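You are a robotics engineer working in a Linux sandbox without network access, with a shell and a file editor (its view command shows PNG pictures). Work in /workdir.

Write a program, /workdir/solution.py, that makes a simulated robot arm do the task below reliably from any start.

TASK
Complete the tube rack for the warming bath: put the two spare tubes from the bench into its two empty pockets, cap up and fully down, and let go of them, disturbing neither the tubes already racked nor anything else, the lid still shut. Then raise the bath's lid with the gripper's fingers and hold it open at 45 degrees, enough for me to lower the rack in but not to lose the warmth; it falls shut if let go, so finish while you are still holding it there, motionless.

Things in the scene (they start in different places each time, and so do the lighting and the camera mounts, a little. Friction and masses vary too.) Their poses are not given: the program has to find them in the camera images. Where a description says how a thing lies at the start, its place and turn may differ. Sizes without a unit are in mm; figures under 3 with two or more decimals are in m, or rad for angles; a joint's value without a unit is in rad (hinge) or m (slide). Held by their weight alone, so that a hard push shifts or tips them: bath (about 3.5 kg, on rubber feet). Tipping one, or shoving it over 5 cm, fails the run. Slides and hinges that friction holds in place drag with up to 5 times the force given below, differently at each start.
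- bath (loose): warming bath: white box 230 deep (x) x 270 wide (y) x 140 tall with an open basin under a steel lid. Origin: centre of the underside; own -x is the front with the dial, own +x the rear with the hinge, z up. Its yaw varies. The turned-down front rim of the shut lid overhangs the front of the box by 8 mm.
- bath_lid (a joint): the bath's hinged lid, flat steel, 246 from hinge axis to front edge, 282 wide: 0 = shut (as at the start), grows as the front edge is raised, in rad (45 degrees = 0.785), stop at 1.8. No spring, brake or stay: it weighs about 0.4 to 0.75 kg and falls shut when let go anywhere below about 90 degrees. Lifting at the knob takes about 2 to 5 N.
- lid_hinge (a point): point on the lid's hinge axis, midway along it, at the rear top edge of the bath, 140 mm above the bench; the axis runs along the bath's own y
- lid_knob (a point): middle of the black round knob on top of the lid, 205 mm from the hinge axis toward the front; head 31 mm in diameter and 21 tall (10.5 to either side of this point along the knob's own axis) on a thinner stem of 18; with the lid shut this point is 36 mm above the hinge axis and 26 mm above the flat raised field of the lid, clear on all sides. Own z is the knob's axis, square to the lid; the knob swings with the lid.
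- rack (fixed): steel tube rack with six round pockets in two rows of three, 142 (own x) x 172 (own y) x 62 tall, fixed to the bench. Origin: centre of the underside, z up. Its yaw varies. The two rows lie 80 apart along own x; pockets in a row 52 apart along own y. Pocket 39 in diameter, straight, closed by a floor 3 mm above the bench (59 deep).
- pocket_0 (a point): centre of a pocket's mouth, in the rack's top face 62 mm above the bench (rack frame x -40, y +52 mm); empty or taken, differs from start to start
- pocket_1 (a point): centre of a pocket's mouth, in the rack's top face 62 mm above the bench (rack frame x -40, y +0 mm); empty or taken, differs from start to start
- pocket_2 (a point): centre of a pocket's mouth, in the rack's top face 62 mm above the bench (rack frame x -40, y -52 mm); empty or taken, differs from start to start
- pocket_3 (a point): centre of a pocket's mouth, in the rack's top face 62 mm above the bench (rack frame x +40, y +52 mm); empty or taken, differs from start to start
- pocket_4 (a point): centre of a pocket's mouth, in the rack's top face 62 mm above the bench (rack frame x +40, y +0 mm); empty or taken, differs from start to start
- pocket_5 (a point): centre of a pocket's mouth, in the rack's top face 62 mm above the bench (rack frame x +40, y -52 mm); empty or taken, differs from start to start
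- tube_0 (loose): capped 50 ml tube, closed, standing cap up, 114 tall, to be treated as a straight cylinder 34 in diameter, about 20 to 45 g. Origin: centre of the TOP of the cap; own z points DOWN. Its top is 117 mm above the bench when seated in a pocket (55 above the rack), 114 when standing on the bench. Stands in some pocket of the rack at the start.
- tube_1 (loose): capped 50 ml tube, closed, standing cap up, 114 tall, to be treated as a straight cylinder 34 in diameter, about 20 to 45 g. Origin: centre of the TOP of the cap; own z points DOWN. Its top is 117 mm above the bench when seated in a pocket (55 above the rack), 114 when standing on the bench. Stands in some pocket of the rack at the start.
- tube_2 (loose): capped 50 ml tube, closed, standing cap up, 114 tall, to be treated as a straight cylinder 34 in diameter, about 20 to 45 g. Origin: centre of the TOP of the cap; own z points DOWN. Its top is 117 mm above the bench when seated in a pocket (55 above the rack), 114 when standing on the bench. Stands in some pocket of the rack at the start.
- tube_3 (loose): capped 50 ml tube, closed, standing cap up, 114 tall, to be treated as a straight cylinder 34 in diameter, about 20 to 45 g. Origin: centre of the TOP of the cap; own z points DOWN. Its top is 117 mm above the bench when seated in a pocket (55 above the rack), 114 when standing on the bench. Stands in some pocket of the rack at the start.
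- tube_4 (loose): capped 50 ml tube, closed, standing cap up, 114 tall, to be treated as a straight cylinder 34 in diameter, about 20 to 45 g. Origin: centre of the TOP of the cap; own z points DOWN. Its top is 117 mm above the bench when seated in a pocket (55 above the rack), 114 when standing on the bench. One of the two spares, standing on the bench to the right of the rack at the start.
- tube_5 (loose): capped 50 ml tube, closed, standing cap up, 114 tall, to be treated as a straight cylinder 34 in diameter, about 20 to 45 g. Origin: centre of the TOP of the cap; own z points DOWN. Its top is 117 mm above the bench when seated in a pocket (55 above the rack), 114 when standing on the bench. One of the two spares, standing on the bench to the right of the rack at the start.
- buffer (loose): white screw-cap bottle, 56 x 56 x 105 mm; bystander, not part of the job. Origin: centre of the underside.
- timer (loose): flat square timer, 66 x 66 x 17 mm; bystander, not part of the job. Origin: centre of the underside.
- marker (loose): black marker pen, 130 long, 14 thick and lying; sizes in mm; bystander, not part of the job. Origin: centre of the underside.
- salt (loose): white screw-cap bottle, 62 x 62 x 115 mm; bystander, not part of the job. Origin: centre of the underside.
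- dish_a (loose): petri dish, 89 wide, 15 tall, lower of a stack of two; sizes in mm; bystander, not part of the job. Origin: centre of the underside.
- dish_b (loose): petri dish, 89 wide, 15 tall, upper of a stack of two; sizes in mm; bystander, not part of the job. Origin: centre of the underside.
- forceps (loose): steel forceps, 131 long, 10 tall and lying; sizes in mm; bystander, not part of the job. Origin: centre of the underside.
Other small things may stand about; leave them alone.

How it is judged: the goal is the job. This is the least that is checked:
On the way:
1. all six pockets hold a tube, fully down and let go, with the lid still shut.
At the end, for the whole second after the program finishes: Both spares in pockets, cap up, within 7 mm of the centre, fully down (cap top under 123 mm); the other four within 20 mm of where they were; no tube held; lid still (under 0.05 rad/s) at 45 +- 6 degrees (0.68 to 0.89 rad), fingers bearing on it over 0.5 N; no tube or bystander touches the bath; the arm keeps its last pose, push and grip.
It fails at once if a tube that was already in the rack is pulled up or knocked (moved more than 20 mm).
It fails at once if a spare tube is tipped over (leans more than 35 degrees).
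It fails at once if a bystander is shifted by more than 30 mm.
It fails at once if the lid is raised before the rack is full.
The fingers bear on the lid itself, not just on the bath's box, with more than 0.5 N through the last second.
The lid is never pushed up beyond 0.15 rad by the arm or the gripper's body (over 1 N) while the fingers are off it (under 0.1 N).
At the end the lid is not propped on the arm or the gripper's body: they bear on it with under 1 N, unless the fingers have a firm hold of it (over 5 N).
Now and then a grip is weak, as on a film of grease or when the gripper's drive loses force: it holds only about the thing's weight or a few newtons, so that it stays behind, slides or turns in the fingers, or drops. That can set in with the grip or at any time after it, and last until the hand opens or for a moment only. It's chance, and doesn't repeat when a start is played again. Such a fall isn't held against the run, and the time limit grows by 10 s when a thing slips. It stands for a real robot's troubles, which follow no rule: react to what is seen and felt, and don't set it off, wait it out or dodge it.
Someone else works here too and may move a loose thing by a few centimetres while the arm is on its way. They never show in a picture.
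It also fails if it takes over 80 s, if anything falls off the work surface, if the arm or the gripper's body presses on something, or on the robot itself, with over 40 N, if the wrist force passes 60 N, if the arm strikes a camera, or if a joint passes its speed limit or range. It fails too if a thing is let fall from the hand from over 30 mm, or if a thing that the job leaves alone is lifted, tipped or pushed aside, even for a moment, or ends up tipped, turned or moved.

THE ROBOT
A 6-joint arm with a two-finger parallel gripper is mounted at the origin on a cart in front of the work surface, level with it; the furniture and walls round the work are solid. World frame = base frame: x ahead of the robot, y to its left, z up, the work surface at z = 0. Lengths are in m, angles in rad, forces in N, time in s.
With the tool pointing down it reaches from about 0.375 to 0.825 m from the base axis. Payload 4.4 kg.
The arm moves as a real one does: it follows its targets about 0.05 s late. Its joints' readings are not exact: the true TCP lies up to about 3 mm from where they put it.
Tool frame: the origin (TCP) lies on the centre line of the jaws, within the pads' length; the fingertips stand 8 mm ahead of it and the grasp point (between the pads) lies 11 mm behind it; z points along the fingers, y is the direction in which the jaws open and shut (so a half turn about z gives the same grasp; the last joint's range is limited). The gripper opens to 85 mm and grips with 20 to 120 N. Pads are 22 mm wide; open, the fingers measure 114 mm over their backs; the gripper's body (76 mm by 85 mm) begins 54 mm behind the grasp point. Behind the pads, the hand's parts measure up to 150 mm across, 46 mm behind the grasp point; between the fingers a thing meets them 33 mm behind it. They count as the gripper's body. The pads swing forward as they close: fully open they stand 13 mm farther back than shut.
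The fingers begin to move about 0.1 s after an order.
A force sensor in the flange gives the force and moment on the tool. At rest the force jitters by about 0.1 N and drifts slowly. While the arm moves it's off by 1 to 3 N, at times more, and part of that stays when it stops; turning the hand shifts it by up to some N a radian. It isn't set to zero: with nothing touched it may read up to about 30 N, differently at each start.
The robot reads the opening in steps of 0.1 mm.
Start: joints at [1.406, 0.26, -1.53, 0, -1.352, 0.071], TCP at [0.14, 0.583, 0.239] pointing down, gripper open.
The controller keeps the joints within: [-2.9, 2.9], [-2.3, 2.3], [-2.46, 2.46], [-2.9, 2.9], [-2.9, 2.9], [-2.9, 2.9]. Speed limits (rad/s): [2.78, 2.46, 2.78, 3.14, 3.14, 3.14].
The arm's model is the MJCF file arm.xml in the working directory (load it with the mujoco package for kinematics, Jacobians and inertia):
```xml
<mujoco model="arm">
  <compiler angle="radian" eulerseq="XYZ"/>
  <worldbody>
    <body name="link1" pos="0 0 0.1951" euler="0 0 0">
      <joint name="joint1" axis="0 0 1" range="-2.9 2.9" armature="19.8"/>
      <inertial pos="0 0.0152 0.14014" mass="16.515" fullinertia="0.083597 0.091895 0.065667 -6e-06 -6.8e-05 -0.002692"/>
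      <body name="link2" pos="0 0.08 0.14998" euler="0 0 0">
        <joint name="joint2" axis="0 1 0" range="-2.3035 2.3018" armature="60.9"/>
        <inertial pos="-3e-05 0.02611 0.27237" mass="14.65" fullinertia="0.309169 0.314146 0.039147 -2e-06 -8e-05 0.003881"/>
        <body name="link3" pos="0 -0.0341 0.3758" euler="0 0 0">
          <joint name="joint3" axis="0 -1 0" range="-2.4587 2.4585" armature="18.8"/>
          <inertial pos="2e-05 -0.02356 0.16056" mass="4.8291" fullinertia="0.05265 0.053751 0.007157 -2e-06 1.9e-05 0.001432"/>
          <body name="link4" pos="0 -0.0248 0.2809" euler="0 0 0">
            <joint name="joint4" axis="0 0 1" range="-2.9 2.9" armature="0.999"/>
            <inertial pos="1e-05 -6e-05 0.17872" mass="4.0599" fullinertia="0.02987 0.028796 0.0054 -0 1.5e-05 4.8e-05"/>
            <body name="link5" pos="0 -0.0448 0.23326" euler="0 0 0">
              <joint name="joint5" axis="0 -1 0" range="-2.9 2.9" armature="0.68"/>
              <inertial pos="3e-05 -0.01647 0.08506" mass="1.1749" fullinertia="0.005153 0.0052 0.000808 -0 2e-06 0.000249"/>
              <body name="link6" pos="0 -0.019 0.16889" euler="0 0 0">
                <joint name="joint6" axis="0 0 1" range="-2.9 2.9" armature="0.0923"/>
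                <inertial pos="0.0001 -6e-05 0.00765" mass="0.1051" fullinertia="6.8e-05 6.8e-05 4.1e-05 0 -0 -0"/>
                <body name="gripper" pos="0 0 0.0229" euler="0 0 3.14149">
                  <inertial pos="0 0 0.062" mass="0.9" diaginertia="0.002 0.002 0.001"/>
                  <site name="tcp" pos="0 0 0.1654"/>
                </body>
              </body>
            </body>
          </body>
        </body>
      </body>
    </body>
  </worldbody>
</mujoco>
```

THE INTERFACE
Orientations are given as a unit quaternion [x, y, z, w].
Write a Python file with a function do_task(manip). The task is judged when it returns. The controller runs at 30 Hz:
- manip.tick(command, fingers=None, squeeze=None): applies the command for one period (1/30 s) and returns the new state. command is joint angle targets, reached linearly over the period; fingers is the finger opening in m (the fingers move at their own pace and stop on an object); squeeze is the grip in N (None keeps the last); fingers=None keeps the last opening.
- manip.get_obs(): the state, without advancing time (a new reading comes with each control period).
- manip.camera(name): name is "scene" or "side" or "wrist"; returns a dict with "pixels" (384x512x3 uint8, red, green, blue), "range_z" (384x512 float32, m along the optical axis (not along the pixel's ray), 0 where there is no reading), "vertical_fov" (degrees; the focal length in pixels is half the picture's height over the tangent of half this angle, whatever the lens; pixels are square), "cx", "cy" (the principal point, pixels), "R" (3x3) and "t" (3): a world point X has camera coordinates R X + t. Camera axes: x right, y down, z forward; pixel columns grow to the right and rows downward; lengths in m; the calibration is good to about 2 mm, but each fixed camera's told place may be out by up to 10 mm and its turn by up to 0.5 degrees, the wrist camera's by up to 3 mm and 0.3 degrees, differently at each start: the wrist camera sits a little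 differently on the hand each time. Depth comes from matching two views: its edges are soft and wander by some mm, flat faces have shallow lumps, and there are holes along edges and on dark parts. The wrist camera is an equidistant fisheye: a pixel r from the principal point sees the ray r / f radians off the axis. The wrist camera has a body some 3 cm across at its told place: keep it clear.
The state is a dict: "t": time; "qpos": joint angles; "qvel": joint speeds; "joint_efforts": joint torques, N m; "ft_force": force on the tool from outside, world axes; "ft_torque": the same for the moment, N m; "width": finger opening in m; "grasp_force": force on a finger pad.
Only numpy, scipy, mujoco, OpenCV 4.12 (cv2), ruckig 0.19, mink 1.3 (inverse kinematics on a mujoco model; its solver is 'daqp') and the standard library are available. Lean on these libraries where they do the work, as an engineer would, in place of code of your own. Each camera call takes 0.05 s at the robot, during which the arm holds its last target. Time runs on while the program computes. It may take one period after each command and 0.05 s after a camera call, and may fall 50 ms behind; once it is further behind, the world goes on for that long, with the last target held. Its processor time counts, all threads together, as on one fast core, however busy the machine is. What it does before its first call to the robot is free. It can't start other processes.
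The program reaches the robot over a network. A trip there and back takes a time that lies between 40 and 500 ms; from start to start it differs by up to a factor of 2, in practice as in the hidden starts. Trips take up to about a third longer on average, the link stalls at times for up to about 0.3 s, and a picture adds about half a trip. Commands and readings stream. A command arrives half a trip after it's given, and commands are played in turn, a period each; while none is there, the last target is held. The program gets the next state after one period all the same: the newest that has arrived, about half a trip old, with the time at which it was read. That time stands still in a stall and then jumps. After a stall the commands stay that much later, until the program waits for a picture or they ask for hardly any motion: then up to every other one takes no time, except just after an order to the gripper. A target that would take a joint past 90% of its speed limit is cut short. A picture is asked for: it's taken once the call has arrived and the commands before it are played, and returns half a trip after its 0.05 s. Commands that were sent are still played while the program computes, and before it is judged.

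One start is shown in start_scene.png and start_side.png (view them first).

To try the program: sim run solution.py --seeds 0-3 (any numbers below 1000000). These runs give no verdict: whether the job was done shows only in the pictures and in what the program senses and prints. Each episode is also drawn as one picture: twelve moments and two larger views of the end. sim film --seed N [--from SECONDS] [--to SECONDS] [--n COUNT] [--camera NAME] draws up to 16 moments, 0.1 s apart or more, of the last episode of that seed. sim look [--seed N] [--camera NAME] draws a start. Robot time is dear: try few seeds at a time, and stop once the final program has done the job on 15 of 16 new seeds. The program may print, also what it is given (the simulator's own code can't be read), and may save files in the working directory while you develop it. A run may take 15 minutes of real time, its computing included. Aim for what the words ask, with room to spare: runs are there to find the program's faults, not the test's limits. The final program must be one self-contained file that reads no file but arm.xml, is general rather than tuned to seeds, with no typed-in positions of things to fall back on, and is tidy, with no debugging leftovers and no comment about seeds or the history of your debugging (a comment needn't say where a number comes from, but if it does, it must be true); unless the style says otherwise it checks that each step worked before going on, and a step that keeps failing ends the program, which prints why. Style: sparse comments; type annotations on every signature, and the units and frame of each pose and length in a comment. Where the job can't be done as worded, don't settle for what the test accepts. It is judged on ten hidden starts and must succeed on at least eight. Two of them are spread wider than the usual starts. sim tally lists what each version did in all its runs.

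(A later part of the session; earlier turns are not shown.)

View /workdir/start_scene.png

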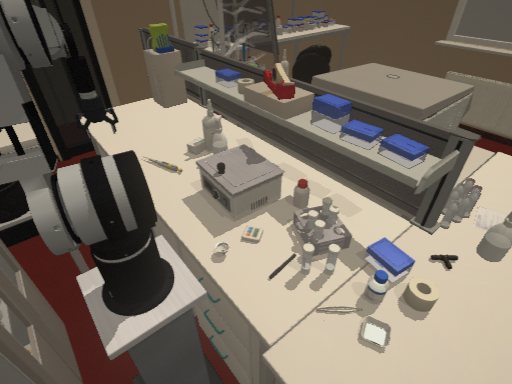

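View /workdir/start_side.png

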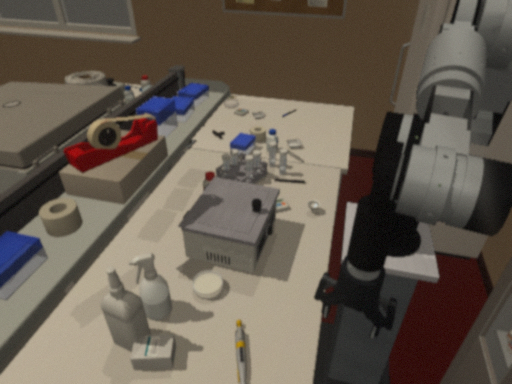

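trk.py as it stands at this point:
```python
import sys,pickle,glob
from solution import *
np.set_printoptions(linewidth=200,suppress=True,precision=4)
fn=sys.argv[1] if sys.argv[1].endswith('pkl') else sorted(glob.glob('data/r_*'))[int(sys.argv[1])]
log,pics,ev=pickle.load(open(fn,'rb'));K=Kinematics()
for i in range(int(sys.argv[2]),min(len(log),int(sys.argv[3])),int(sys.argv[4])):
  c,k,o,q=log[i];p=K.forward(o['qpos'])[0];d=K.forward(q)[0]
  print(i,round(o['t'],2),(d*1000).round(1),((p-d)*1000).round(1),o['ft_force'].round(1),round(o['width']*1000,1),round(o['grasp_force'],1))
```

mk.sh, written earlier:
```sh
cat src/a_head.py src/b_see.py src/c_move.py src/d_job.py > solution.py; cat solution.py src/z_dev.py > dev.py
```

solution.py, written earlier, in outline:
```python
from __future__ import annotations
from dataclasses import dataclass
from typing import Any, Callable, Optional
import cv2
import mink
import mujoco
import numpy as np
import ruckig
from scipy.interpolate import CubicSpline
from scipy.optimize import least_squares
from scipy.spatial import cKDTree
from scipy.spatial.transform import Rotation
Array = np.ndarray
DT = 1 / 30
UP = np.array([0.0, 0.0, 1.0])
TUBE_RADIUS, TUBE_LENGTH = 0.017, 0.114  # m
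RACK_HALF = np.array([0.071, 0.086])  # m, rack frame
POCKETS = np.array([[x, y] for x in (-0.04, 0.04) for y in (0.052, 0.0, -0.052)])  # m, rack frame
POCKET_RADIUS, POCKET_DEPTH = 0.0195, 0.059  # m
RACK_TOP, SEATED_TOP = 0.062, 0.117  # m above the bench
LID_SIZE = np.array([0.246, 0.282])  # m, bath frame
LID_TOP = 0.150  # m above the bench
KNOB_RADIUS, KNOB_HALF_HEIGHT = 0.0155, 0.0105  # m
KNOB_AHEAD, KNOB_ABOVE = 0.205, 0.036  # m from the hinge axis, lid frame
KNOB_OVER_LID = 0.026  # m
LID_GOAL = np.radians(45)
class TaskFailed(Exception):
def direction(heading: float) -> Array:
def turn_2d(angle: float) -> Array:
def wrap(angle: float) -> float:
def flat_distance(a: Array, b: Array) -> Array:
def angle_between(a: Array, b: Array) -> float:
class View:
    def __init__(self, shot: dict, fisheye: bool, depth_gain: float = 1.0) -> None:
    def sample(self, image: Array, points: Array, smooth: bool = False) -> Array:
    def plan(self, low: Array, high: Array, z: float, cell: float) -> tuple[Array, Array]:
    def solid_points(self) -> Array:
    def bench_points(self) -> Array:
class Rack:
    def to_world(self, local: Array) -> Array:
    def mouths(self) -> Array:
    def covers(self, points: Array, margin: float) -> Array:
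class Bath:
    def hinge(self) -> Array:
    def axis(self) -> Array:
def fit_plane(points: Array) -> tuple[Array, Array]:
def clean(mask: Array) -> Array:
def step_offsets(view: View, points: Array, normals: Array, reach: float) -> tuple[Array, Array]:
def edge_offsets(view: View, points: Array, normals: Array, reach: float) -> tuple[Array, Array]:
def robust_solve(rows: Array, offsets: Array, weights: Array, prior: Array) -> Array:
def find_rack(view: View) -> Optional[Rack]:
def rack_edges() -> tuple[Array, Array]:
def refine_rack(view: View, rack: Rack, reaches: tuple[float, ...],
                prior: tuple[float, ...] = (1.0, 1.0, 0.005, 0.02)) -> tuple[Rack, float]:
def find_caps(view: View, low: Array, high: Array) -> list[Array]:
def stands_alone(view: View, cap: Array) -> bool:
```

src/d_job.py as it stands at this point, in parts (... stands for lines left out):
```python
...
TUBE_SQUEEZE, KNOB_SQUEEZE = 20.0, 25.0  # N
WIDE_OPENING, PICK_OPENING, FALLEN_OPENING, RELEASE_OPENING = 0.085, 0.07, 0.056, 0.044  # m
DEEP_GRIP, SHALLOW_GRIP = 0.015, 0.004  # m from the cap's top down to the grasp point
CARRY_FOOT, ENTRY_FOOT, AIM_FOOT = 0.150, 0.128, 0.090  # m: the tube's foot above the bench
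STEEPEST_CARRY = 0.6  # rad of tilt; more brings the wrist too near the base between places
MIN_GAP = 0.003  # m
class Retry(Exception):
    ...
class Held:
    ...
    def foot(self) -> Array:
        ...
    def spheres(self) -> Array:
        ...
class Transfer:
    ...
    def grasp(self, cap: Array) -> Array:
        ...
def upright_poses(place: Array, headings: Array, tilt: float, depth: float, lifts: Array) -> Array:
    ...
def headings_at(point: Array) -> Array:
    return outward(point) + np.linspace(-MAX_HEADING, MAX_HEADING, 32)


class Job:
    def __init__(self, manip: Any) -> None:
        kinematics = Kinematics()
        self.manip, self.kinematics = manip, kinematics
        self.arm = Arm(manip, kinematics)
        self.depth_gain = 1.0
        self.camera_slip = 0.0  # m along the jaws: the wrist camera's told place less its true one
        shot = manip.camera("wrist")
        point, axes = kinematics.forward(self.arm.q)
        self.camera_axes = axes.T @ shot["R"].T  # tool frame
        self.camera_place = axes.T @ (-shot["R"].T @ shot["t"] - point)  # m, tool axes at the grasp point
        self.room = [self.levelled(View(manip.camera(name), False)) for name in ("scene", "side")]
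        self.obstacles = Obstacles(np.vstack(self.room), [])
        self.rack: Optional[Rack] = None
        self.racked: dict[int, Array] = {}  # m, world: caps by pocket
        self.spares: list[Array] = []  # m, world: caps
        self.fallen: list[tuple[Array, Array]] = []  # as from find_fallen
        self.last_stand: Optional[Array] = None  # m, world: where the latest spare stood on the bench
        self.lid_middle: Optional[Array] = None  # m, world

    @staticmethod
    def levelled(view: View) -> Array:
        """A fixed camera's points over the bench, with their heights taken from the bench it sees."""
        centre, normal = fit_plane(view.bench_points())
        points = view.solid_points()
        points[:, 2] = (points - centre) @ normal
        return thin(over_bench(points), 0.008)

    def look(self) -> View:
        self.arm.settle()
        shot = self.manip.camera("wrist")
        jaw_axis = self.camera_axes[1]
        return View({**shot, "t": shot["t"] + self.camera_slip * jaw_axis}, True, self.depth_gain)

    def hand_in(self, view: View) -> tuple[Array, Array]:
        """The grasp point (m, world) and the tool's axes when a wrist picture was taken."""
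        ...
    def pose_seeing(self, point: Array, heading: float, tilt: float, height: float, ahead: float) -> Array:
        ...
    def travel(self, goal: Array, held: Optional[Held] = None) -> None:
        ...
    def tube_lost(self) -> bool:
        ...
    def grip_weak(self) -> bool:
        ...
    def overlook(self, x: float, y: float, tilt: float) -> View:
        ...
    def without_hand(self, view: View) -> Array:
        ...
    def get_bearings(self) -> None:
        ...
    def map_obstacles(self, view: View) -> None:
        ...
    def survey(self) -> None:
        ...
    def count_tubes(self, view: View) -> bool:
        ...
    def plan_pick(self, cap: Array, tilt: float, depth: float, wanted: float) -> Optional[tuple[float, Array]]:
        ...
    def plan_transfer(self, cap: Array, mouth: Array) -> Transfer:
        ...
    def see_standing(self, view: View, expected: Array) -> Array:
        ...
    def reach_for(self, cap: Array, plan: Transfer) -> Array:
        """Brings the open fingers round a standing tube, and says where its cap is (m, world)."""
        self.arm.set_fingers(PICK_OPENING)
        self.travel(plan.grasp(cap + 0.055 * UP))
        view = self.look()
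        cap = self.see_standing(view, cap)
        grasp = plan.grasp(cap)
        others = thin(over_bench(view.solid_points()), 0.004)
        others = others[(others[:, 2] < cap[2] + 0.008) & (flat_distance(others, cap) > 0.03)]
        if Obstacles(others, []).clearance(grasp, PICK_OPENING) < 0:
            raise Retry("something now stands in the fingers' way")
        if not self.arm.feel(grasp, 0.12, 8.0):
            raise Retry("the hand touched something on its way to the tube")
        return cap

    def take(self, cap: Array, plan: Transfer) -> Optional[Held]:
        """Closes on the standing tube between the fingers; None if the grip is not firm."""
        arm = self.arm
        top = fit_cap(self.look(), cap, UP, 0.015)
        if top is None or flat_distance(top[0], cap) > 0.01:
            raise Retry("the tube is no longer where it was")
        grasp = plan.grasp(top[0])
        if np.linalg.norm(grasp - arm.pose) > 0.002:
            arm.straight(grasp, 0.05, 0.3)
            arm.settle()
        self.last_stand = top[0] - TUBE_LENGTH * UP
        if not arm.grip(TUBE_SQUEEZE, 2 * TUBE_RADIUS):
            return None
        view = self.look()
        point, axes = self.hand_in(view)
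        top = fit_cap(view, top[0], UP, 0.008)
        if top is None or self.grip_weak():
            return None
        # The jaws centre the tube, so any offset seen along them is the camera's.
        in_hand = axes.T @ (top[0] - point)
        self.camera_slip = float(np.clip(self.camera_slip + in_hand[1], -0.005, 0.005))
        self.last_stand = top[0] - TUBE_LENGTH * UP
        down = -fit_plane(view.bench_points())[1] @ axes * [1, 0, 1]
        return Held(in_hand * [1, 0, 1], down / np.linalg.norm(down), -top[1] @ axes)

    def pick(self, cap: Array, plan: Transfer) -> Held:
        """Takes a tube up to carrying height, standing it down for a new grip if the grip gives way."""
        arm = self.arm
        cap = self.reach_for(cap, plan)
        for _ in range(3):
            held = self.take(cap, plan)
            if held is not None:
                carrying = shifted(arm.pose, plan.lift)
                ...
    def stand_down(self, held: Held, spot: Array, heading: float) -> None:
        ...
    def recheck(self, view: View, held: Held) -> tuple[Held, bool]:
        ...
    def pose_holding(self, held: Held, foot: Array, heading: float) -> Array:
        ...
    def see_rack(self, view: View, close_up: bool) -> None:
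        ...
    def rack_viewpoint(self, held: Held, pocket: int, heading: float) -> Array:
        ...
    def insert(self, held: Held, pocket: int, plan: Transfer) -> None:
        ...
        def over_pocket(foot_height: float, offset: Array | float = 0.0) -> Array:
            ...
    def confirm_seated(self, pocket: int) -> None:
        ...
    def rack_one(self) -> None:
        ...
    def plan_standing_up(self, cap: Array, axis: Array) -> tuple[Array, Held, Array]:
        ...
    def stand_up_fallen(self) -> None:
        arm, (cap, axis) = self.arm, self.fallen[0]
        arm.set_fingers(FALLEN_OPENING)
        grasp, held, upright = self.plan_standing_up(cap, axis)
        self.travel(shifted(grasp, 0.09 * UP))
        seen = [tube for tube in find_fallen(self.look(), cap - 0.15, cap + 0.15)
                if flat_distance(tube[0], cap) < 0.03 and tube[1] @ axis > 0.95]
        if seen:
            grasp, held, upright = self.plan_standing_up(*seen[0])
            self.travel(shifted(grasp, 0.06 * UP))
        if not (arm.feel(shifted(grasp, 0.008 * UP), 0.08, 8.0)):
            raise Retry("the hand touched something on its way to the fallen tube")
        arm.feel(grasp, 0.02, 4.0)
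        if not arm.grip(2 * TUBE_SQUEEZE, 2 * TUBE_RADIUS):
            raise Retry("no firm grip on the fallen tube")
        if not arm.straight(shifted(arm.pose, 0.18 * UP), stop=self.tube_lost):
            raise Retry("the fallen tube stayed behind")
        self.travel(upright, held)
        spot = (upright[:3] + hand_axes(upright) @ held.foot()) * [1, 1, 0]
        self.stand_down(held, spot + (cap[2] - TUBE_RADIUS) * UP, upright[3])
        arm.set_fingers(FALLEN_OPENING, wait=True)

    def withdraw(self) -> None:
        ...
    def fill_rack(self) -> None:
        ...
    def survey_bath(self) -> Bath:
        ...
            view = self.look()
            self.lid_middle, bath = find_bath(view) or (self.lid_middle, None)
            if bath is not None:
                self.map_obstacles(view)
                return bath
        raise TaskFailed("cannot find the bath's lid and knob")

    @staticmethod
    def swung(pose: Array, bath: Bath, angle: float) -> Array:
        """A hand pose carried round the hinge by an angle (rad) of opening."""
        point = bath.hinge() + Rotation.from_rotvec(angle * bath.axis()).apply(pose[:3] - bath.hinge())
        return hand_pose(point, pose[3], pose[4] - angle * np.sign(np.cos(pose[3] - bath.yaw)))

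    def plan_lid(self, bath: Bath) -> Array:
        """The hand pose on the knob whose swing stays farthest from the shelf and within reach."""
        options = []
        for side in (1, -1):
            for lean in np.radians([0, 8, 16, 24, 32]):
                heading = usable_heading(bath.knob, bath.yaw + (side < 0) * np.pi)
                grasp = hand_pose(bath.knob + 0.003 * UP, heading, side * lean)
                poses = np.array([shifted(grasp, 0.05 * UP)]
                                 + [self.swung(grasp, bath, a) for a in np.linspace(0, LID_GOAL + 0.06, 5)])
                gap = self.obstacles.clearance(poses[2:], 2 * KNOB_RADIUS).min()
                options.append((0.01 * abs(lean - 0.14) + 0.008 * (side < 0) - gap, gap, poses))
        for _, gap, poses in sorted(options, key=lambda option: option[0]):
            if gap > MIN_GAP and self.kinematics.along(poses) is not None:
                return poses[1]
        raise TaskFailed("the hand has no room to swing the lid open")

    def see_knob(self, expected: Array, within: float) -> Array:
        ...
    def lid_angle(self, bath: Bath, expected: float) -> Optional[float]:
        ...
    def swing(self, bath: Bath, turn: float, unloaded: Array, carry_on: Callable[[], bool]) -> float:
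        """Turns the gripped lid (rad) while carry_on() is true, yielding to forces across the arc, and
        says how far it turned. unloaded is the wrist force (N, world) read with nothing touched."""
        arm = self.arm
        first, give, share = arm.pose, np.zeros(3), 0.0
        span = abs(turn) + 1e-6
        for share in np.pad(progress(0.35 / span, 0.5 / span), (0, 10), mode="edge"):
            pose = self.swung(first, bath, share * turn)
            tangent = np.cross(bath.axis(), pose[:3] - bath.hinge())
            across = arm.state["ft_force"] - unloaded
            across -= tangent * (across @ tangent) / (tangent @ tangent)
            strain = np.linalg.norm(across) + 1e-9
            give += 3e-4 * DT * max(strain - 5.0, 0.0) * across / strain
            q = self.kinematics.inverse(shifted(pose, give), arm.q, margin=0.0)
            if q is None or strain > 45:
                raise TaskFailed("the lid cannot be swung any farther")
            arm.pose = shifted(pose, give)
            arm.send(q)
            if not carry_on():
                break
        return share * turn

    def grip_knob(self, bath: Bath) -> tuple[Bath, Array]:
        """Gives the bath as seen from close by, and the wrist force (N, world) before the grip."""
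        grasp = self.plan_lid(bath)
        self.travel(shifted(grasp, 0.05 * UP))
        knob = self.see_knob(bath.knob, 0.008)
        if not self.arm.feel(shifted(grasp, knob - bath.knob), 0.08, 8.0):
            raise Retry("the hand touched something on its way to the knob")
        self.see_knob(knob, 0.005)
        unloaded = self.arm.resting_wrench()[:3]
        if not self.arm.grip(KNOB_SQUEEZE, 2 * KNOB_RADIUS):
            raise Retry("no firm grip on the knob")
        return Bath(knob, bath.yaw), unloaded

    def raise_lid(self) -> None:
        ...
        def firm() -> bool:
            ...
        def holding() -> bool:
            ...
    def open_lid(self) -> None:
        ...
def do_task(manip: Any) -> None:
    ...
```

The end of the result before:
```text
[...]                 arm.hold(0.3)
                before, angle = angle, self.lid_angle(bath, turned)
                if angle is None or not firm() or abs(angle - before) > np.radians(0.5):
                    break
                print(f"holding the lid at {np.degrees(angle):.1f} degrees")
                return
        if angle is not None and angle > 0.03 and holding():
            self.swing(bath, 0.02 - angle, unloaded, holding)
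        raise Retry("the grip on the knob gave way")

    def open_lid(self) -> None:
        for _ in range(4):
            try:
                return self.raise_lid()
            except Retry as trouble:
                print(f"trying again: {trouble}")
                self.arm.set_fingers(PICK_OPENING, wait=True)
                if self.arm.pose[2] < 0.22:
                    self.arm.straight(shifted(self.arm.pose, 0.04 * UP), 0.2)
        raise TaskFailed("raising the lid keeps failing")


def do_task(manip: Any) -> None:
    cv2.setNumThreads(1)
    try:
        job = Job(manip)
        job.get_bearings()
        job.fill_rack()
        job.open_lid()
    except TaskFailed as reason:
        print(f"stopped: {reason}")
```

```bash
cd /workdir; python trk.py data/r_1799221452619.pkl 440 460 1;  python trk.py data/r_1799221452619.pkl 612 634 2; python trk.py data/r_1799221452619.pkl 1064 1084 2; cat > t13.py <<'E'
from solution import *
import pickle,glob
np.set_printoptions(suppress=True,precision=2,linewidth=200)
K=Kinematics();ims=[]
for fn in sorted(glob.glob('data/r_*'))[4:]:
  log,pics,ev=pickle.load(open(fn,'rb'))
  c=pics[0][2];p,A=K.forward(log[0][2]['qpos']);CA=A.T@c['R'].T;CP=A.T@(-c['R'].T@c['t']-p)
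  def loc(i):
    v=View(pics[i][2],True);A=v.rotation.T@CA.T;return v,A,v.origin-A@CP
  est=[]
  for i in (0,3,4):
    v,A,p=loc(i);Q=(v.solid_points()-p)@A;Q=Q[(Q[:,2]>-0.028)&(Q[:,2]<0.0)&(abs(Q[:,0])<0.008)&(abs(Q[:,1])<0.06)]
    est.append((np.median(Q[Q[:,1]>0,1])+np.median(Q[Q[:,1]<0,1]))/2*1000)
  tk=[e[2]-1 for e in ev if e[0]=='take'];ys=[];tl=[]
  for i in tk:
    v,A,p=loc(i);cap,n=fit_cap(v,p+0.015*UP,UP,0.01);ys.append(((cap-p)@A)[1]*1000)
    r=[]
    for k in (i,i+1,i+2,i+3):
      if k>=len(pics): continue
      v,A,p=loc(k);t=fit_cap(v,p+0.015*UP,UP,0.01)
      if t: r.append(np.degrees(-t[1]@A)[1])
    tl.append(np.array(r))
  print(fn[-10:],np.array(est),np.array(ys),*tl)
  if '460194' in fn or '452619' in fn:
    for i in tk: ims.append(cv2.resize(pics[i+1][2]['pixels'][160:330,180:290,::-1],None,fx=4,fy=4,interpolation=cv2.INTER_CUBIC))
cv2.imwrite('m.png',np.hstack(ims))
E
python t13.py
```

View /workdir/m.png

```text
440 17.0 [ 637.2 -308.6  160. ] [-0.2 -0.5  1.7] [ 6.9 14.  -3.8] 33.4 23.7
441 17.03 [ 637.2 -308.6  159.8] [-0.1 -0.5  1.8] [ 7.1 13.7 -3.5] 33.4 23.7
442 17.07 [ 637.2 -308.6  159.6] [-0.  -0.6  2. ] [ 7.  13.8 -3.5] 33.4 23.7
443 17.1 [ 637.2 -308.6  159.4] [ 0.1 -0.6  2.2] [ 7.  14.  -3.8] 33.4 23.7
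444 17.13 [ 637.2 -308.6  159.2] [ 0.1 -0.6  2.3] [ 7.  13.9 -3.6] 33.4 23.7
445 17.17 [ 637.2 -308.6  159. ] [ 0.2 -0.7  2.5] [ 6.9 13.9 -3.6] 33.4 23.7
446 17.2 [ 637.2 -308.6  158.8] [ 0.2 -0.7  2.6] [ 6.7 13.9 -3.5] 33.4 23.7
447 17.23 [ 637.2 -308.6  158.6] [ 0.2 -0.7  2.7] [ 6.7 14.1 -0.3] 33.4 24.0
448 17.27 [ 637.2 -308.6  158.4] [ 0.2 -0.7  2.7] [ 5.8 14.5  5.7] 33.4 24.7
449 17.3 [ 637.4 -309.3  161.1] [ 0.  -0.  -0.2] [ 5.  15.1 11.3] 33.4 25.3
450 17.33 [ 637.4 -309.3  161.1] [ 0.  -0.  -0.3] [ 4.2 15.4 16.1] 33.4 25.8
451 17.37 [ 637.4 -309.3  161.2] [ 0.  -0.  -0.5] [ 3.7 15.9 19. ] 33.4 26.0
452 17.4 [ 637.4 -309.3  161.3] [ 0.1 -0.  -0.7] [ 3.6 15.8 18.3] 33.4 26.0
453 17.43 [ 637.3 -309.3  161.8] [ 0.1 -0.  -1.1] [ 4.1 15.4 17. ] 33.4 25.9
454 17.47 [ 637.2 -309.4  162.5] [ 0.3  0.  -1.9] [ 4.1 15.5 16.7] 33.4 25.9
455 17.5 [ 637.1 -309.4  163.6] [ 0.4  0.  -3. ] [ 4.2 15.4 16.5] 33.4 25.9
456 17.53 [ 636.9 -309.4  165.1] [ 0.6  0.1 -4.4] [ 4.4 15.7 16.5] 33.4 25.9
457 17.57 [ 636.6 -309.5  166.8] [ 0.9  0.2 -6.1] [ 4.3 15.8 16.3] 33.4 25.9
458 17.6 [ 636.4 -309.6  168.6] [ 1.1  0.2 -7.9] [ 4.4 15.3 16.4] 33.4 25.9
459 17.63 [ 636.1 -309.6  170.4] [ 1.4  0.3 -9.8] [ 4.4 15.5 16.2] 33.4 25.9
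612 23.12 [ 635.2 -309.8  104.4] [ 0.7 -0.5  3. ] [ 6.7 13.8 -3.2] 33.4 23.8
614 23.19 [ 635.2 -309.8  103.8] [ 0.8 -0.5  2.9] [ 6.8 13.8 -3.6] 33.4 23.6
616 23.26 [ 635.2 -309.8  103.6] [ 0.4 -0.3  1.8] [ 7.3 14.  -3.6] 33.4 23.7
618 23.32 [ 635.2 -309.8  103.5] [-0.1 -0.1  0.5] [ 7.  13.7 -3.2] 33.4 23.7
620 23.39 [ 635.2 -309.8  103.5] [-0.3 -0.  -0.3] [ 6.8 13.8 -3.8] 33.4 23.7
622 23.46 [ 635.2 -309.8  103.5] [-0.4 -0.  -0.6] [ 7.4 13.5  1.8] 33.4 24.1
624 23.52 [ 634.9 -309.8  103. ] [ 0. -0.  0.] [ 7.4 13.3  1.7] 33.4 24.1
626 23.59 [ 634.9 -309.8  103. ] [ 0. -0. -0.] [ 7.1 13.4  1.7] 33.4 24.1
628 23.66 [ 634.9 -309.8  103. ] [0. 0. 0.] [ 7.1 13.3  1.8] 33.4 24.1
630 23.73 [ 634.9 -309.8  103. ] [-0.   0.  -0.1] [ 6.7 13.9 -3.6] 37.0 0.0
632 23.79 [ 634.9 -309.8  103. ] [-0.   0.  -0.1] [ 7.3 13.7 -3.2] 43.8 0.0
1064 39.78 [ 597.1 -183.   105.4] [ 0.8 -0.3  2.9] [ 6.9 15.2 -3.6] 33.4 20.7
1066 39.85 [ 597.1 -183.   104.8] [ 0.9 -0.3  2.8] [ 7.4 15.6 -3.3] 33.4 20.7
1068 39.92 [ 597.1 -183.   104.5] [ 0.4 -0.2  1.7] [ 7.  15.4 -3.9] 33.4 20.7
1070 39.98 [ 597.1 -183.   104.5] [-0.1 -0.   0.4] [ 6.4 15.4 -3.7] 33.4 20.7
1072 40.05 [ 597.1 -183.   104.5] [-0.4  0.  -0.4] [ 6.7 15.3 -3.9] 33.4 20.7
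1074 40.12 [ 596.7 -183.   104. ] [ 0. -0. -0.] [ 6.9 13.8  9. ] 33.4 21.8
1076 40.18 [ 596.7 -183.   104. ] [ 0. -0. -0.] [ 6.7 13.9  9.1] 33.4 21.8
1078 40.25 [ 596.7 -183.   104. ] [ 0. -0. -0.] [ 6.8 13.9  9. ] 33.4 21.8
1080 40.32 [ 596.7 -183.   104. ] [ 0. -0. -0.] [ 6.9 14.   8.9] 33.4 21.8
1082 40.38 [ 596.7 -183.   104. ] [-0.1  0.  -0.1] [ 6.6 15.3 -3.3] 41.8 0.0
279847.pkl [2.07 2.03 2.02] [2.09 2.01] [-1.27 -1.62 -1.12 -1.46] [ 0.01  0.18 -0.41 -0.43]
280057.pkl [2.62 2.57 2.39] [2.63 2.44] [-0.98 -1.18 -1.26 -1.24] [-0.11 -0.23 -0.32 -0.27]
282044.pkl [5.9  1.09 5.73] [0.97 1.05] [-0.43 -0.6  -0.71 -0.83] [-0.22  0.22  0.42  0.05]
282595.pkl [2.95 3.   2.85] [2.79 2.69] [-0.46 -0.95 -1.55 -1.19] [-0.66  0.28 -0.15 -0.19]
797434.pkl [3.06 3.14 3.19] []
876757.pkl [3.06 3.14 3.19] [2.77 2.77] [-1.42 -0.6  -0.93 -0.3 ] [-0.26 -0.46 -0.7  -0.4 ]
087146.pkl [3.06 3.14 3.19] [2.96 2.9 ] [-1.22 -1.76 -0.83 -1.96] [-0.5  -0.23 -0.6  -0.33]
266362.pkl [3.06 3.14 3.19] [3.12 2.85] [-1.12 -1.11 -1.26 -1.68] [ 0.06 -0.13  0.54 -0.54]
363596.pkl [4.66 5.22 0.13] [0.04 0.07] [ 0.3  -0.22 -0.29 -0.27] [-0.27 -0.05 -0.35 -0.04]
365890.pkl [3.66 2.84 5.76] [2.71 2.66] [-0.56 -0.65 -0.84 -0.81] [-0.19  0.04  0.21  0.11]
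377060.pkl [3.2  3.2  3.05] [3.34 3.04] [-1.57 -1.12 -1.52 -1.2 ] [ 0.34 -0.12  0.44 -0.01]
378748.pkl [5.85 5.77 5.27] [0.68 0.9 ] [ 0.21 -0.09  0.03  0.17] [-0.26 -0.46  0.34 -0.33]
452619.pkl [1.74 1.9  1.9 ] [1.85 1.88] [-0.96 -1.28 -1.28 -1.03] [-0.6  -0.44 -0.12 -0.44]
460194.pkl [3.4  3.43 3.42] [3.52 3.44] [-2.14 -2.01 -1.89 -1.7 ] [-0.19 -0.49 -0.2   0.15]
```

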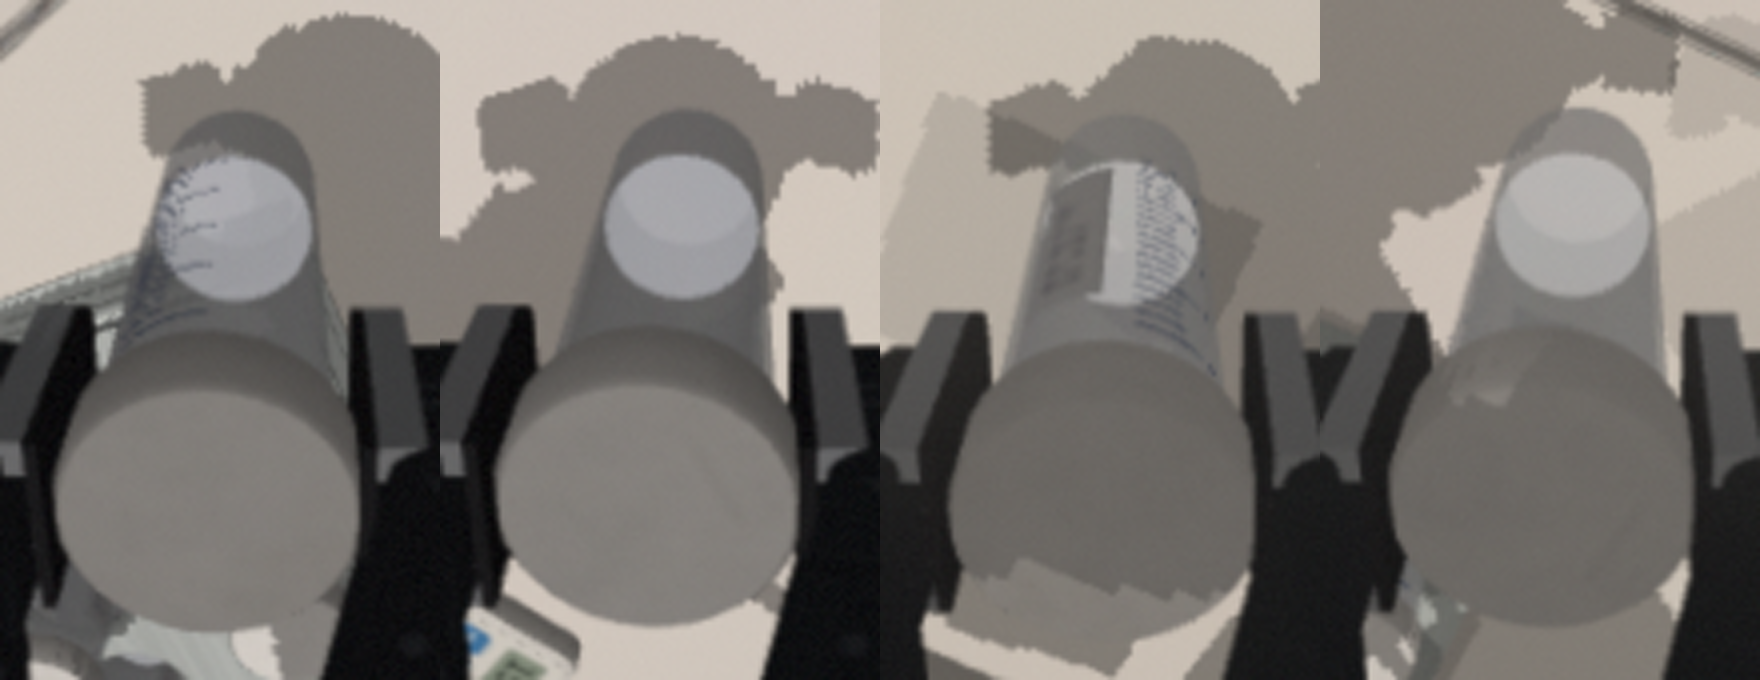

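```bash
cd /workdir; python - <<'E'
s=open('t13.py').read()
s=s.replace("(np.median(Q[Q[:,1]>0,1])+np.median(Q[Q[:,1]<0,1]))/2*1000","(np.percentile(Q[Q[:,1]>0,1],20)+np.percentile(Q[Q[:,1]<0,1],80))/2*1000").replace('*tl)',"len(Q))")
open('t13.py','w').write(s)
E
python t13.py; python trk.py data/r_1799221452619.pkl 1280 1430 4
```

```text
279847.pkl [2.05 1.9  1.99] [2.09 2.01] 521
280057.pkl [2.57 2.56 2.46] [2.63 2.44] 376
282044.pkl [1.22 1.06 1.12] [0.97 1.05] 458
282595.pkl [2.87 2.9  2.85] [2.79 2.69] 492
797434.pkl [2.95 3.01 3.14] [] 422
876757.pkl [2.95 3.01 3.14] [2.77 2.77] 422
087146.pkl [2.95 3.01 3.14] [2.96 2.9 ] 422
266362.pkl [2.95 3.01 3.14] [3.12 2.85] 422
363596.pkl [0.1  0.1  0.14] [0.04 0.07] 539
365890.pkl [2.76 2.73 2.72] [2.71 2.66] 621
377060.pkl [3.13 3.09 3.  ] [3.34 3.04] 441
378748.pkl [1.08 0.94 0.77] [0.68 0.9 ] 552
452619.pkl [1.82 1.82 1.86] [1.85 1.88] 373
460194.pkl [3.4  3.25 3.35] [3.52 3.44] 453
1280 47.58 [413.1 254.7 181.5] [-0.1  0.2 -0. ] [ 5.3 15.7 -3.1] 70.0 0.0
1284 47.92 [413.1 254.7 181.5] [0.  0.1 0. ] [ 5.7 15.6 -3.1] 70.0 0.0
1288 48.05 [413.1 254.7 181.5] [0.1 0.1 0. ] [ 5.5 15.8 -2.8] 70.0 0.0
1292 48.18 [413.1 254.7 181.5] [0.1 0.1 0. ] [ 5.8 15.8 -3. ] 61.9 0.0
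1296 48.32 [413.1 254.7 181.5] [0.1 0.1 0. ] [ 5.5 15.7 -3.2] 41.9 0.0
1300 48.45 [413.1 254.7 181.5] [-0.  -0.2 -0. ] [-10.7   6.1  20.9] 30.1 26.1
1304 48.58 [412.8 254.6 181.5] [ 0.3 -0.1 -0.1] [-10.5   7.1  22.4] 30.1 26.3
1308 48.72 [412.2 254.3 181.9] [ 0.8  0.1 -0.5] [-10.6   7.   22.5] 30.1 26.3
1312 48.85 [411.9 254.  183.7] [ 1.1  0.4 -2.3] [-10.8   7.5  22.5] 30.1 26.3
1316 48.98 [411.6 253.7 187.3] [ 1.4  0.3 -6.1] [-10.4  30.6  41.5] 30.1 28.0
1320 49.12 [412.4 253.8 192.8] [ -0.2  -0.9 -10.7] [15.5 25.6 -7.4] 30.1 25.3
1324 49.25 [414.3 253.1 199.8] [ -2.5  -2.  -12.6] [16.8 20.9 -8.1] 30.1 25.2
1328 49.38 [416.8 251.9 208.3] [ -3.3  -1.6 -13.6] [11.7 20.8 -8.3] 30.1 25.2
1332 49.52 [419.7 250.3 217.4] [ -4.1  -1.2 -14.7] [ 8.2 23.4 -7.4] 30.1 25.4
1336 49.65 [422.9 248.6 226.4] [ -4.6  -0.9 -14.8] [ 2.7 23.7 -4. ] 30.1 25.5
1340 49.78 [426.5 246.7 235.3] [ -5.1  -0.6 -14.7] [ 1.8 26.  -3.4] 30.1 25.5
1344 49.92 [430.4 244.6 243.9] [ -5.6  -0.4 -14.6] [ 2.3 25.2 -3.5] 30.1 25.5
1348 50.05 [434.6 242.4 252.4] [ -6.   -0.2 -14.4] [ 2.6 24.3 -3.9] 30.1 25.5
1352 50.18 [439.1 239.9 260.7] [ -7.    0.3 -15.7] [ 4.5 24.6 -4. ] 30.1 25.6
1356 50.32 [444.1 237.2 268.6] [ -7.5   0.5 -15.1] [ 6.5 23.3 -4.6] 30.0 25.6
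1360 50.45 [449.3 234.3 276.2] [ -7.8   0.8 -14.5] [ 4.2 23.4 -3.2] 30.1 25.6
1364 50.58 [454.8 231.2 283.6] [ -8.5   1.1 -14.5] [ 2.4 23.7 -0.1] 30.1 25.7
1368 50.72 [460.6 228.  290.7] [ -9.    1.4 -14.2] [ 1.9 23.2 -1.2] 30.1 25.7
1372 50.85 [466.7 224.6 297.5] [ -9.4   1.6 -13.8] [ 2.6 21.3 -0.2] 30.1 25.7
1376 50.98 [472.8 221.3 303.6] [ -9.5   1.7 -13.1] [ 1.3 20.8  0.2] 30.1 25.7
1380 51.12 [478.  218.3 308.6] [ -8.6   1.3 -11.6] [-1.4 19.8  2.6] 30.1 25.8
1384 51.25 [481.9 216.1 312.3] [ -7.    0.5 -10.4] [-7.1 20.5  8.6] 30.1 26.0
1388 51.38 [484.5 214.5 315.1] [-5.3 -0.2 -9.5] [-7.4 20.4 11.7] 30.1 26.1
1392 51.52 [485.7 213.7 316.8] [-3.4 -1.2 -8.4] [-6.3 18.2  8.1] 30.1 26.0
1396 51.65 [485.9 213.5 317.4] [-1.6 -2.1 -7.2] [-3.1 16.6  4.8] 30.1 25.9
1400 51.78 [485.8 213.5 317.6] [-0.9 -2.5 -6.6] [-0.9 15.7  1.5] 30.1 25.8
1404 51.92 [485.7 213.5 317.7] [-0.8 -2.5 -6.7] [-0.4 15.8  0.9] 30.1 25.8
1408 52.05 [485.7 213.5 317.7] [-0.8 -2.5 -6.7] [-0.3 15.8  0.6] 30.1 25.8
1412 52.18 [485.7 213.5 317.7] [-0.8 -2.5 -6.7] [-0.3 15.8  0.3] 30.1 25.8
1416 52.32 [485.7 213.5 317.7] [-0.8 -2.5 -6.7] [-0.1 15.8  0.4] 30.1 25.8
1420 52.45 [485.7 213.5 317.7] [-0.8 -2.5 -6.7] [ 0.1 15.6  0.6] 30.1 25.8
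1424 52.58 [485.7 213.5 317.7] [-0.8 -2.5 -6.7] [-0.3 15.7  0.3] 30.1 25.8
1428 52.72 [485.7 213.5 317.7] [-0.8 -2.5 -6.7] [-0.2 15.9  0.6] 30.1 25.8
```

```bash
cd /workdir; python - <<'E'
def between(a,b,new):
    global s
    i=s.index(a);j=s.index(b,i);s=s[:i]+new+s[j:]
s=open('src/d_job.py').read()
s=s.replace('''        self.camera_slip = 0.0  # m along the jaws: the wrist camera's told place less its true one
''','').replace('''        self.room = [self.levelled''','''        self.camera_slip = self.jaw_middle(View(shot, True), point, axes)  # m, tool y: told less true place
        self.room = [self.levelled''')
s=s.replace('''    @staticmethod
    def levelled''','''    @staticmethod
    def jaw_middle(view: View, point: Array, axes: Array) -> float:
        """Where the wrist camera sees the middle between the open pads (m, tool y); it should be zero."""
        x, y, z = ((view.solid_points() - point) @ axes).T
        y = y[(z > -0.028) & (z < 0) & (np.abs(x) < 0.008) & (np.abs(y) < 0.06)]
        if min(np.sum(y > 0), np.sum(y < 0)) < 20:
            return 0.0
        return float(np.percentile(y[y > 0], 20) + np.percentile(y[y < 0], 80)) / 2

    @staticmethod
    def levelled''')
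between('        top = fit_cap(self.look(), cap, UP, 0.015)','    def pick(','''        view = self.look()
        top = fit_cap(view, cap, UP, 0.015)
        if top is None or flat_distance(top[0], cap) > 0.01:
            raise Retry("the tube is no longer where it was")
        self.last_stand = top[0] - TUBE_LENGTH * fit_plane(view.bench_points())[1]
        grasp = plan.grasp(top[0])
        if np.linalg.norm(grasp - arm.pose) > 0.0015:
            arm.straight(grasp, 0.05, 0.3)
            arm.settle(0.001)
        if not arm.grip(TUBE_SQUEEZE, 2 * TUBE_RADIUS):
            return None
        view = self.look()
        top = fit_cap(view, top[0], UP, 0.008)
        if top is None or self.grip_weak():
            return None
        # The jaws pull the cap to their middle while the foot stays put, and the tube keeps that lean.
        point, axes = self.hand_in(view)
        axis = (self.last_stand - top[0]) @ axes
        return Held((top[0] - point) @ axes, axis / np.linalg.norm(axis), -top[1] @ axes)

''')
between('        if not self.arm.feel(shifted(grasp, knob - bath.knob)','        unloaded = self.arm.resting','''        grasp, bath = shifted(grasp, knob - bath.knob), Bath(knob, bath.yaw)
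        # Coming up along the arc takes up the joints' friction, which would otherwise jolt the lid.
        if not self.arm.feel(self.swung(grasp, bath, -0.04), 0.08, 8.0):
            raise Retry("the hand touched something on its way to the knob")
        self.arm.straight(grasp, 0.015, 0.1)
        self.see_knob(knob, 0.005)
''')
s=s.replace('return Bath(knob, bath.yaw), unloaded','return bath, unloaded').replace('progress(0.35 / span, 0.5 / span)','progress(0.35 / span, 0.35 / span)')
s=s.replace('[shifted(grasp, 0.05 * UP)]\n                                 + [self.swung','[shifted(grasp, 0.05 * UP), self.swung(grasp, bath, -0.04)]\n                                 + [self.swung').replace('clearance(poses[2:], 2 * KNOB_RADIUS)','clearance(poses[3:], 2 * KNOB_RADIUS)').replace('                return poses[1]\n','                return poses[2]\n')
s=s.replace('if not (arm.feel(shifted(grasp, 0.008 * UP), 0.08, 8.0)):','if not arm.feel(shifted(grasp, 0.008 * UP), 0.08, 8.0):')
open('src/d_job.py','w').write(s)
E
sh mk.sh; sim run dev.py --seeds 12,14,15,16 | grep -v 'see_knob\|swing\|plan_lid\|drawn\|see_rack'
```

```text
seed 12: ran (53.25 s, 0.17 s of it while the program computed)
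  peaks (forces smoothed over 0.04 s; joint_speed as a share of its limit): {'wrist_N': 11.82, 'joint_speed': 0.63}
  printed:
    4.9 [126,4] survey rack [ 617.3 -242.    62.4] -20.0 racked [1, 2, 3, 4] spares [[488.0, -347.1, 114.6], [392.5, -265.5, 115.2]] gain 1.0080
    4.9 [126,4] plan_transfer mouth [ 637.1 -304.5   62.4] [-130. -131.    0.] [15.  0.] [ -0.   0. 150.] [-0.  0. -0.]
    10.2 [260,7] take [  0.7  -0.1 -15.6] err 0.1 slip 1.8
    22.0 [585,12] confirm_seated [-0.4  0.5 55.6]
    22.0 [585,12] plan_transfer mouth [ 596.7 -183.9   63.6] [51. 48.  0.] [15.  0.] [ -0.   0. 150.] [-0.  0. -0.]
    27.2 [724,15] take [ -0.2  -0.2 -15.5] err 0.5 slip 1.8
    37.6 [1006,19] feel TOUCH at [ 596.5 -181.6  104. ]
    39.2 [1054,20] confirm_seated [-0.6 -0.6 55.8]
    41.8 [1125,21] survey_bath [411.6 255.6 178. ] -29.7
    51.1 [1387,24] lid_angle 44.81145095131237
    51.7 [1398,25] lid_angle 44.83445915687988
    holding the lid at 44.8 degrees
    end 51.7 data/r_1799221623864.pkl
seed 14: ran (53.19 s, 0.15 s of it while the program computed)
  peaks (forces smoothed over 0.04 s; joint_speed as a share of its limit): {'wrist_N': 54.82, 'joint_speed': 0.62}
  printed:
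    4.6 [124,4] survey rack [ 518.7 -120.3   63.2] 6.2 racked [0, 2, 3, 4] spares [[492.6, -307.0, 114.8], [635.1, -328.2, 114.6]] gain 1.0059
    4.6 [124,4] plan_transfer mouth [ 564.1 -167.7   63.2] [-57. -62.   0.] [15.  0.] [ -0.   0. 150.] [-0. -0. -0.]
    9.2 [245,7] take [  0.1  -0.3 -15.5] err 0.2 slip 2.8
    9.6 [252,8] recheck [  0.3  -0.3 -15.6] False F 1
    11.2 [297,8] feel TOUCH at [ 495.  -312.8  101.7]
    the grip on the tube gave way: gripping again
    13.6 [362,10] take [ -0.1  -0.2 -15.1] err 0.8 slip 2.8
    16.2 [433,12] recheck [ -0.2  -0.4 -15. ] False F 8
    17.9 [480,13] recheck [ -0.2  -0.1 -15.1] False F 8
    21.0 [570,14] recheck [ -0.3  -0.3 -15. ] False F 8
    25.1 [688,15] confirm_seated [-1.  -0.4 55.4]
    25.1 [688,15] plan_transfer mouth [ 480.4 -126.6   63.1] [-142.  -60.    0.] [15.  0.] [ -0.   0. 150.] [-0. -0. -0.]
    28.8 [787,18] take [  0.3  -0.3 -15.4] err 0.4 slip 2.8
    36.5 [1001,22] recheck [ -0.1  -0.3 -12.8] True F 25
    40.5 [1118,23] confirm_seated [-0.5  0.3 55.4]
    42.8 [1181,24] survey_bath [440.4 274.9 177.4] -13.3
    51.2 [1422,27] lid_angle 44.381627065980524
    51.7 [1433,28] lid_angle 44.34950501519281
    holding the lid at 44.3 degrees
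    end 51.7333 data/r_1799221637111.pkl
seed 15: ran (49.54 s, 0.38 s of it while the program computed)
  peaks (forces smoothed over 0.04 s; joint_speed as a share of its limit): {'wrist_N': 14.61, 'joint_speed': 0.46}
  printed:
    4.7 [124,4] survey rack [ 602.5 -203.8   62.5] -8.7 racked [0, 1, 2, 5] spares [[453.8, -275.4, 115.6], [538.1, -357.2, 114.5]] gain 1.0013
    4.7 [124,4] plan_transfer mouth [ 649.9 -158.4   62.5] [-16. -19.  24.] [15.  0.] [ -0.   0. 150.] [-0.  0. -0.]
    8.7 [226,7] take [  6.7  -0.4 -14. ] err 0.6 slip -0.7
    18.6 [499,11] feel TOUCH at [ 649.6 -159.8  103.8]
    20.1 [545,12] confirm_seated [ 0.2 -0.3 56.1]
    20.1 [545,12] plan_transfer mouth [ 642.1 -210.8   63.1] [-129. -133.    0.] [15.  0.] [ -0.   0. 150.] [-0.  0. -0.]
    25.0 [676,15] take [  0.3  -0.1 -15.5] err 0.2 slip -0.7
    35.9 [980,20] confirm_seated [-0.5 -0.2 55.7]
    38.4 [1052,21] survey_bath [408.9 229.2 178.4] -40.2
    47.6 [1314,24] lid_angle 45.42549218121979
    48.1 [1325,25] lid_angle 45.388696403728595
    holding the lid at 45.4 degrees
    end 48.075 data/r_1799221630850.pkl
seed 16: ran (54.72 s, 0.16 s of it while the program computed)
  peaks (forces smoothed over 0.04 s; joint_speed as a share of its limit): {'wrist_N': 15.84, 'joint_speed': 0.61}; upsets: ['tube_4 was moved 20 mm at 6.0 s']
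  printed:
    4.8 [125,4] survey rack [526.6 -86.5  63.5] -13.6 racked [1, 2, 3, 5] spares [[533.8, -232.9, 115.6], [528.3, -364.4, 114.9]] gain 0.9984
    4.8 [125,4] plan_transfer mouth [565.5 -95.9  63.5] [51. 55.  0.] [15.  0.] [ -0.   0. 150.] [-0.  0. -0.]
    trying again: the tube is no longer where it was
    10.0 [265,6] survey rack [526.6 -86.5  63.5] -13.6 racked [1, 2, 3, 5] spares [[553.3, -236.2, 115.8], [528.7, -365.4, 115.0]] gain 0.9984
    10.0 [265,6] plan_transfer mouth [565.5 -95.9  63.5] [52. 55.  0.] [15.  0.] [ -0.   0. 150.] [-0.  0. -0.]
    14.7 [387,9] take [ -0.2   0.1 -15.5] err 0.3 slip 1.3
    26.0 [699,14] confirm_seated [-0.7  0.1 55.4]
    26.0 [699,14] plan_transfer mouth [502.6 -27.8  64.2] [40. 42.  0.] [15.  0.] [ -0.   0. 150.] [-0.  0. -0.]
    29.8 [795,17] take [ -0.4   0.2 -15.8] err 0.4 slip 1.3
    41.7 [1127,22] confirm_seated [-0.8 -0.4 55.6]
    44.0 [1190,23] survey_bath [419.1 281.  178. ] -8.4
    52.6 [1432,26] lid_angle 44.54836219320678
    53.2 [1443,27] lid_angle 44.80588308050264
    holding the lid at 44.8 degrees
    end 53.2 data/r_1799221636621.pkl
4 run
```

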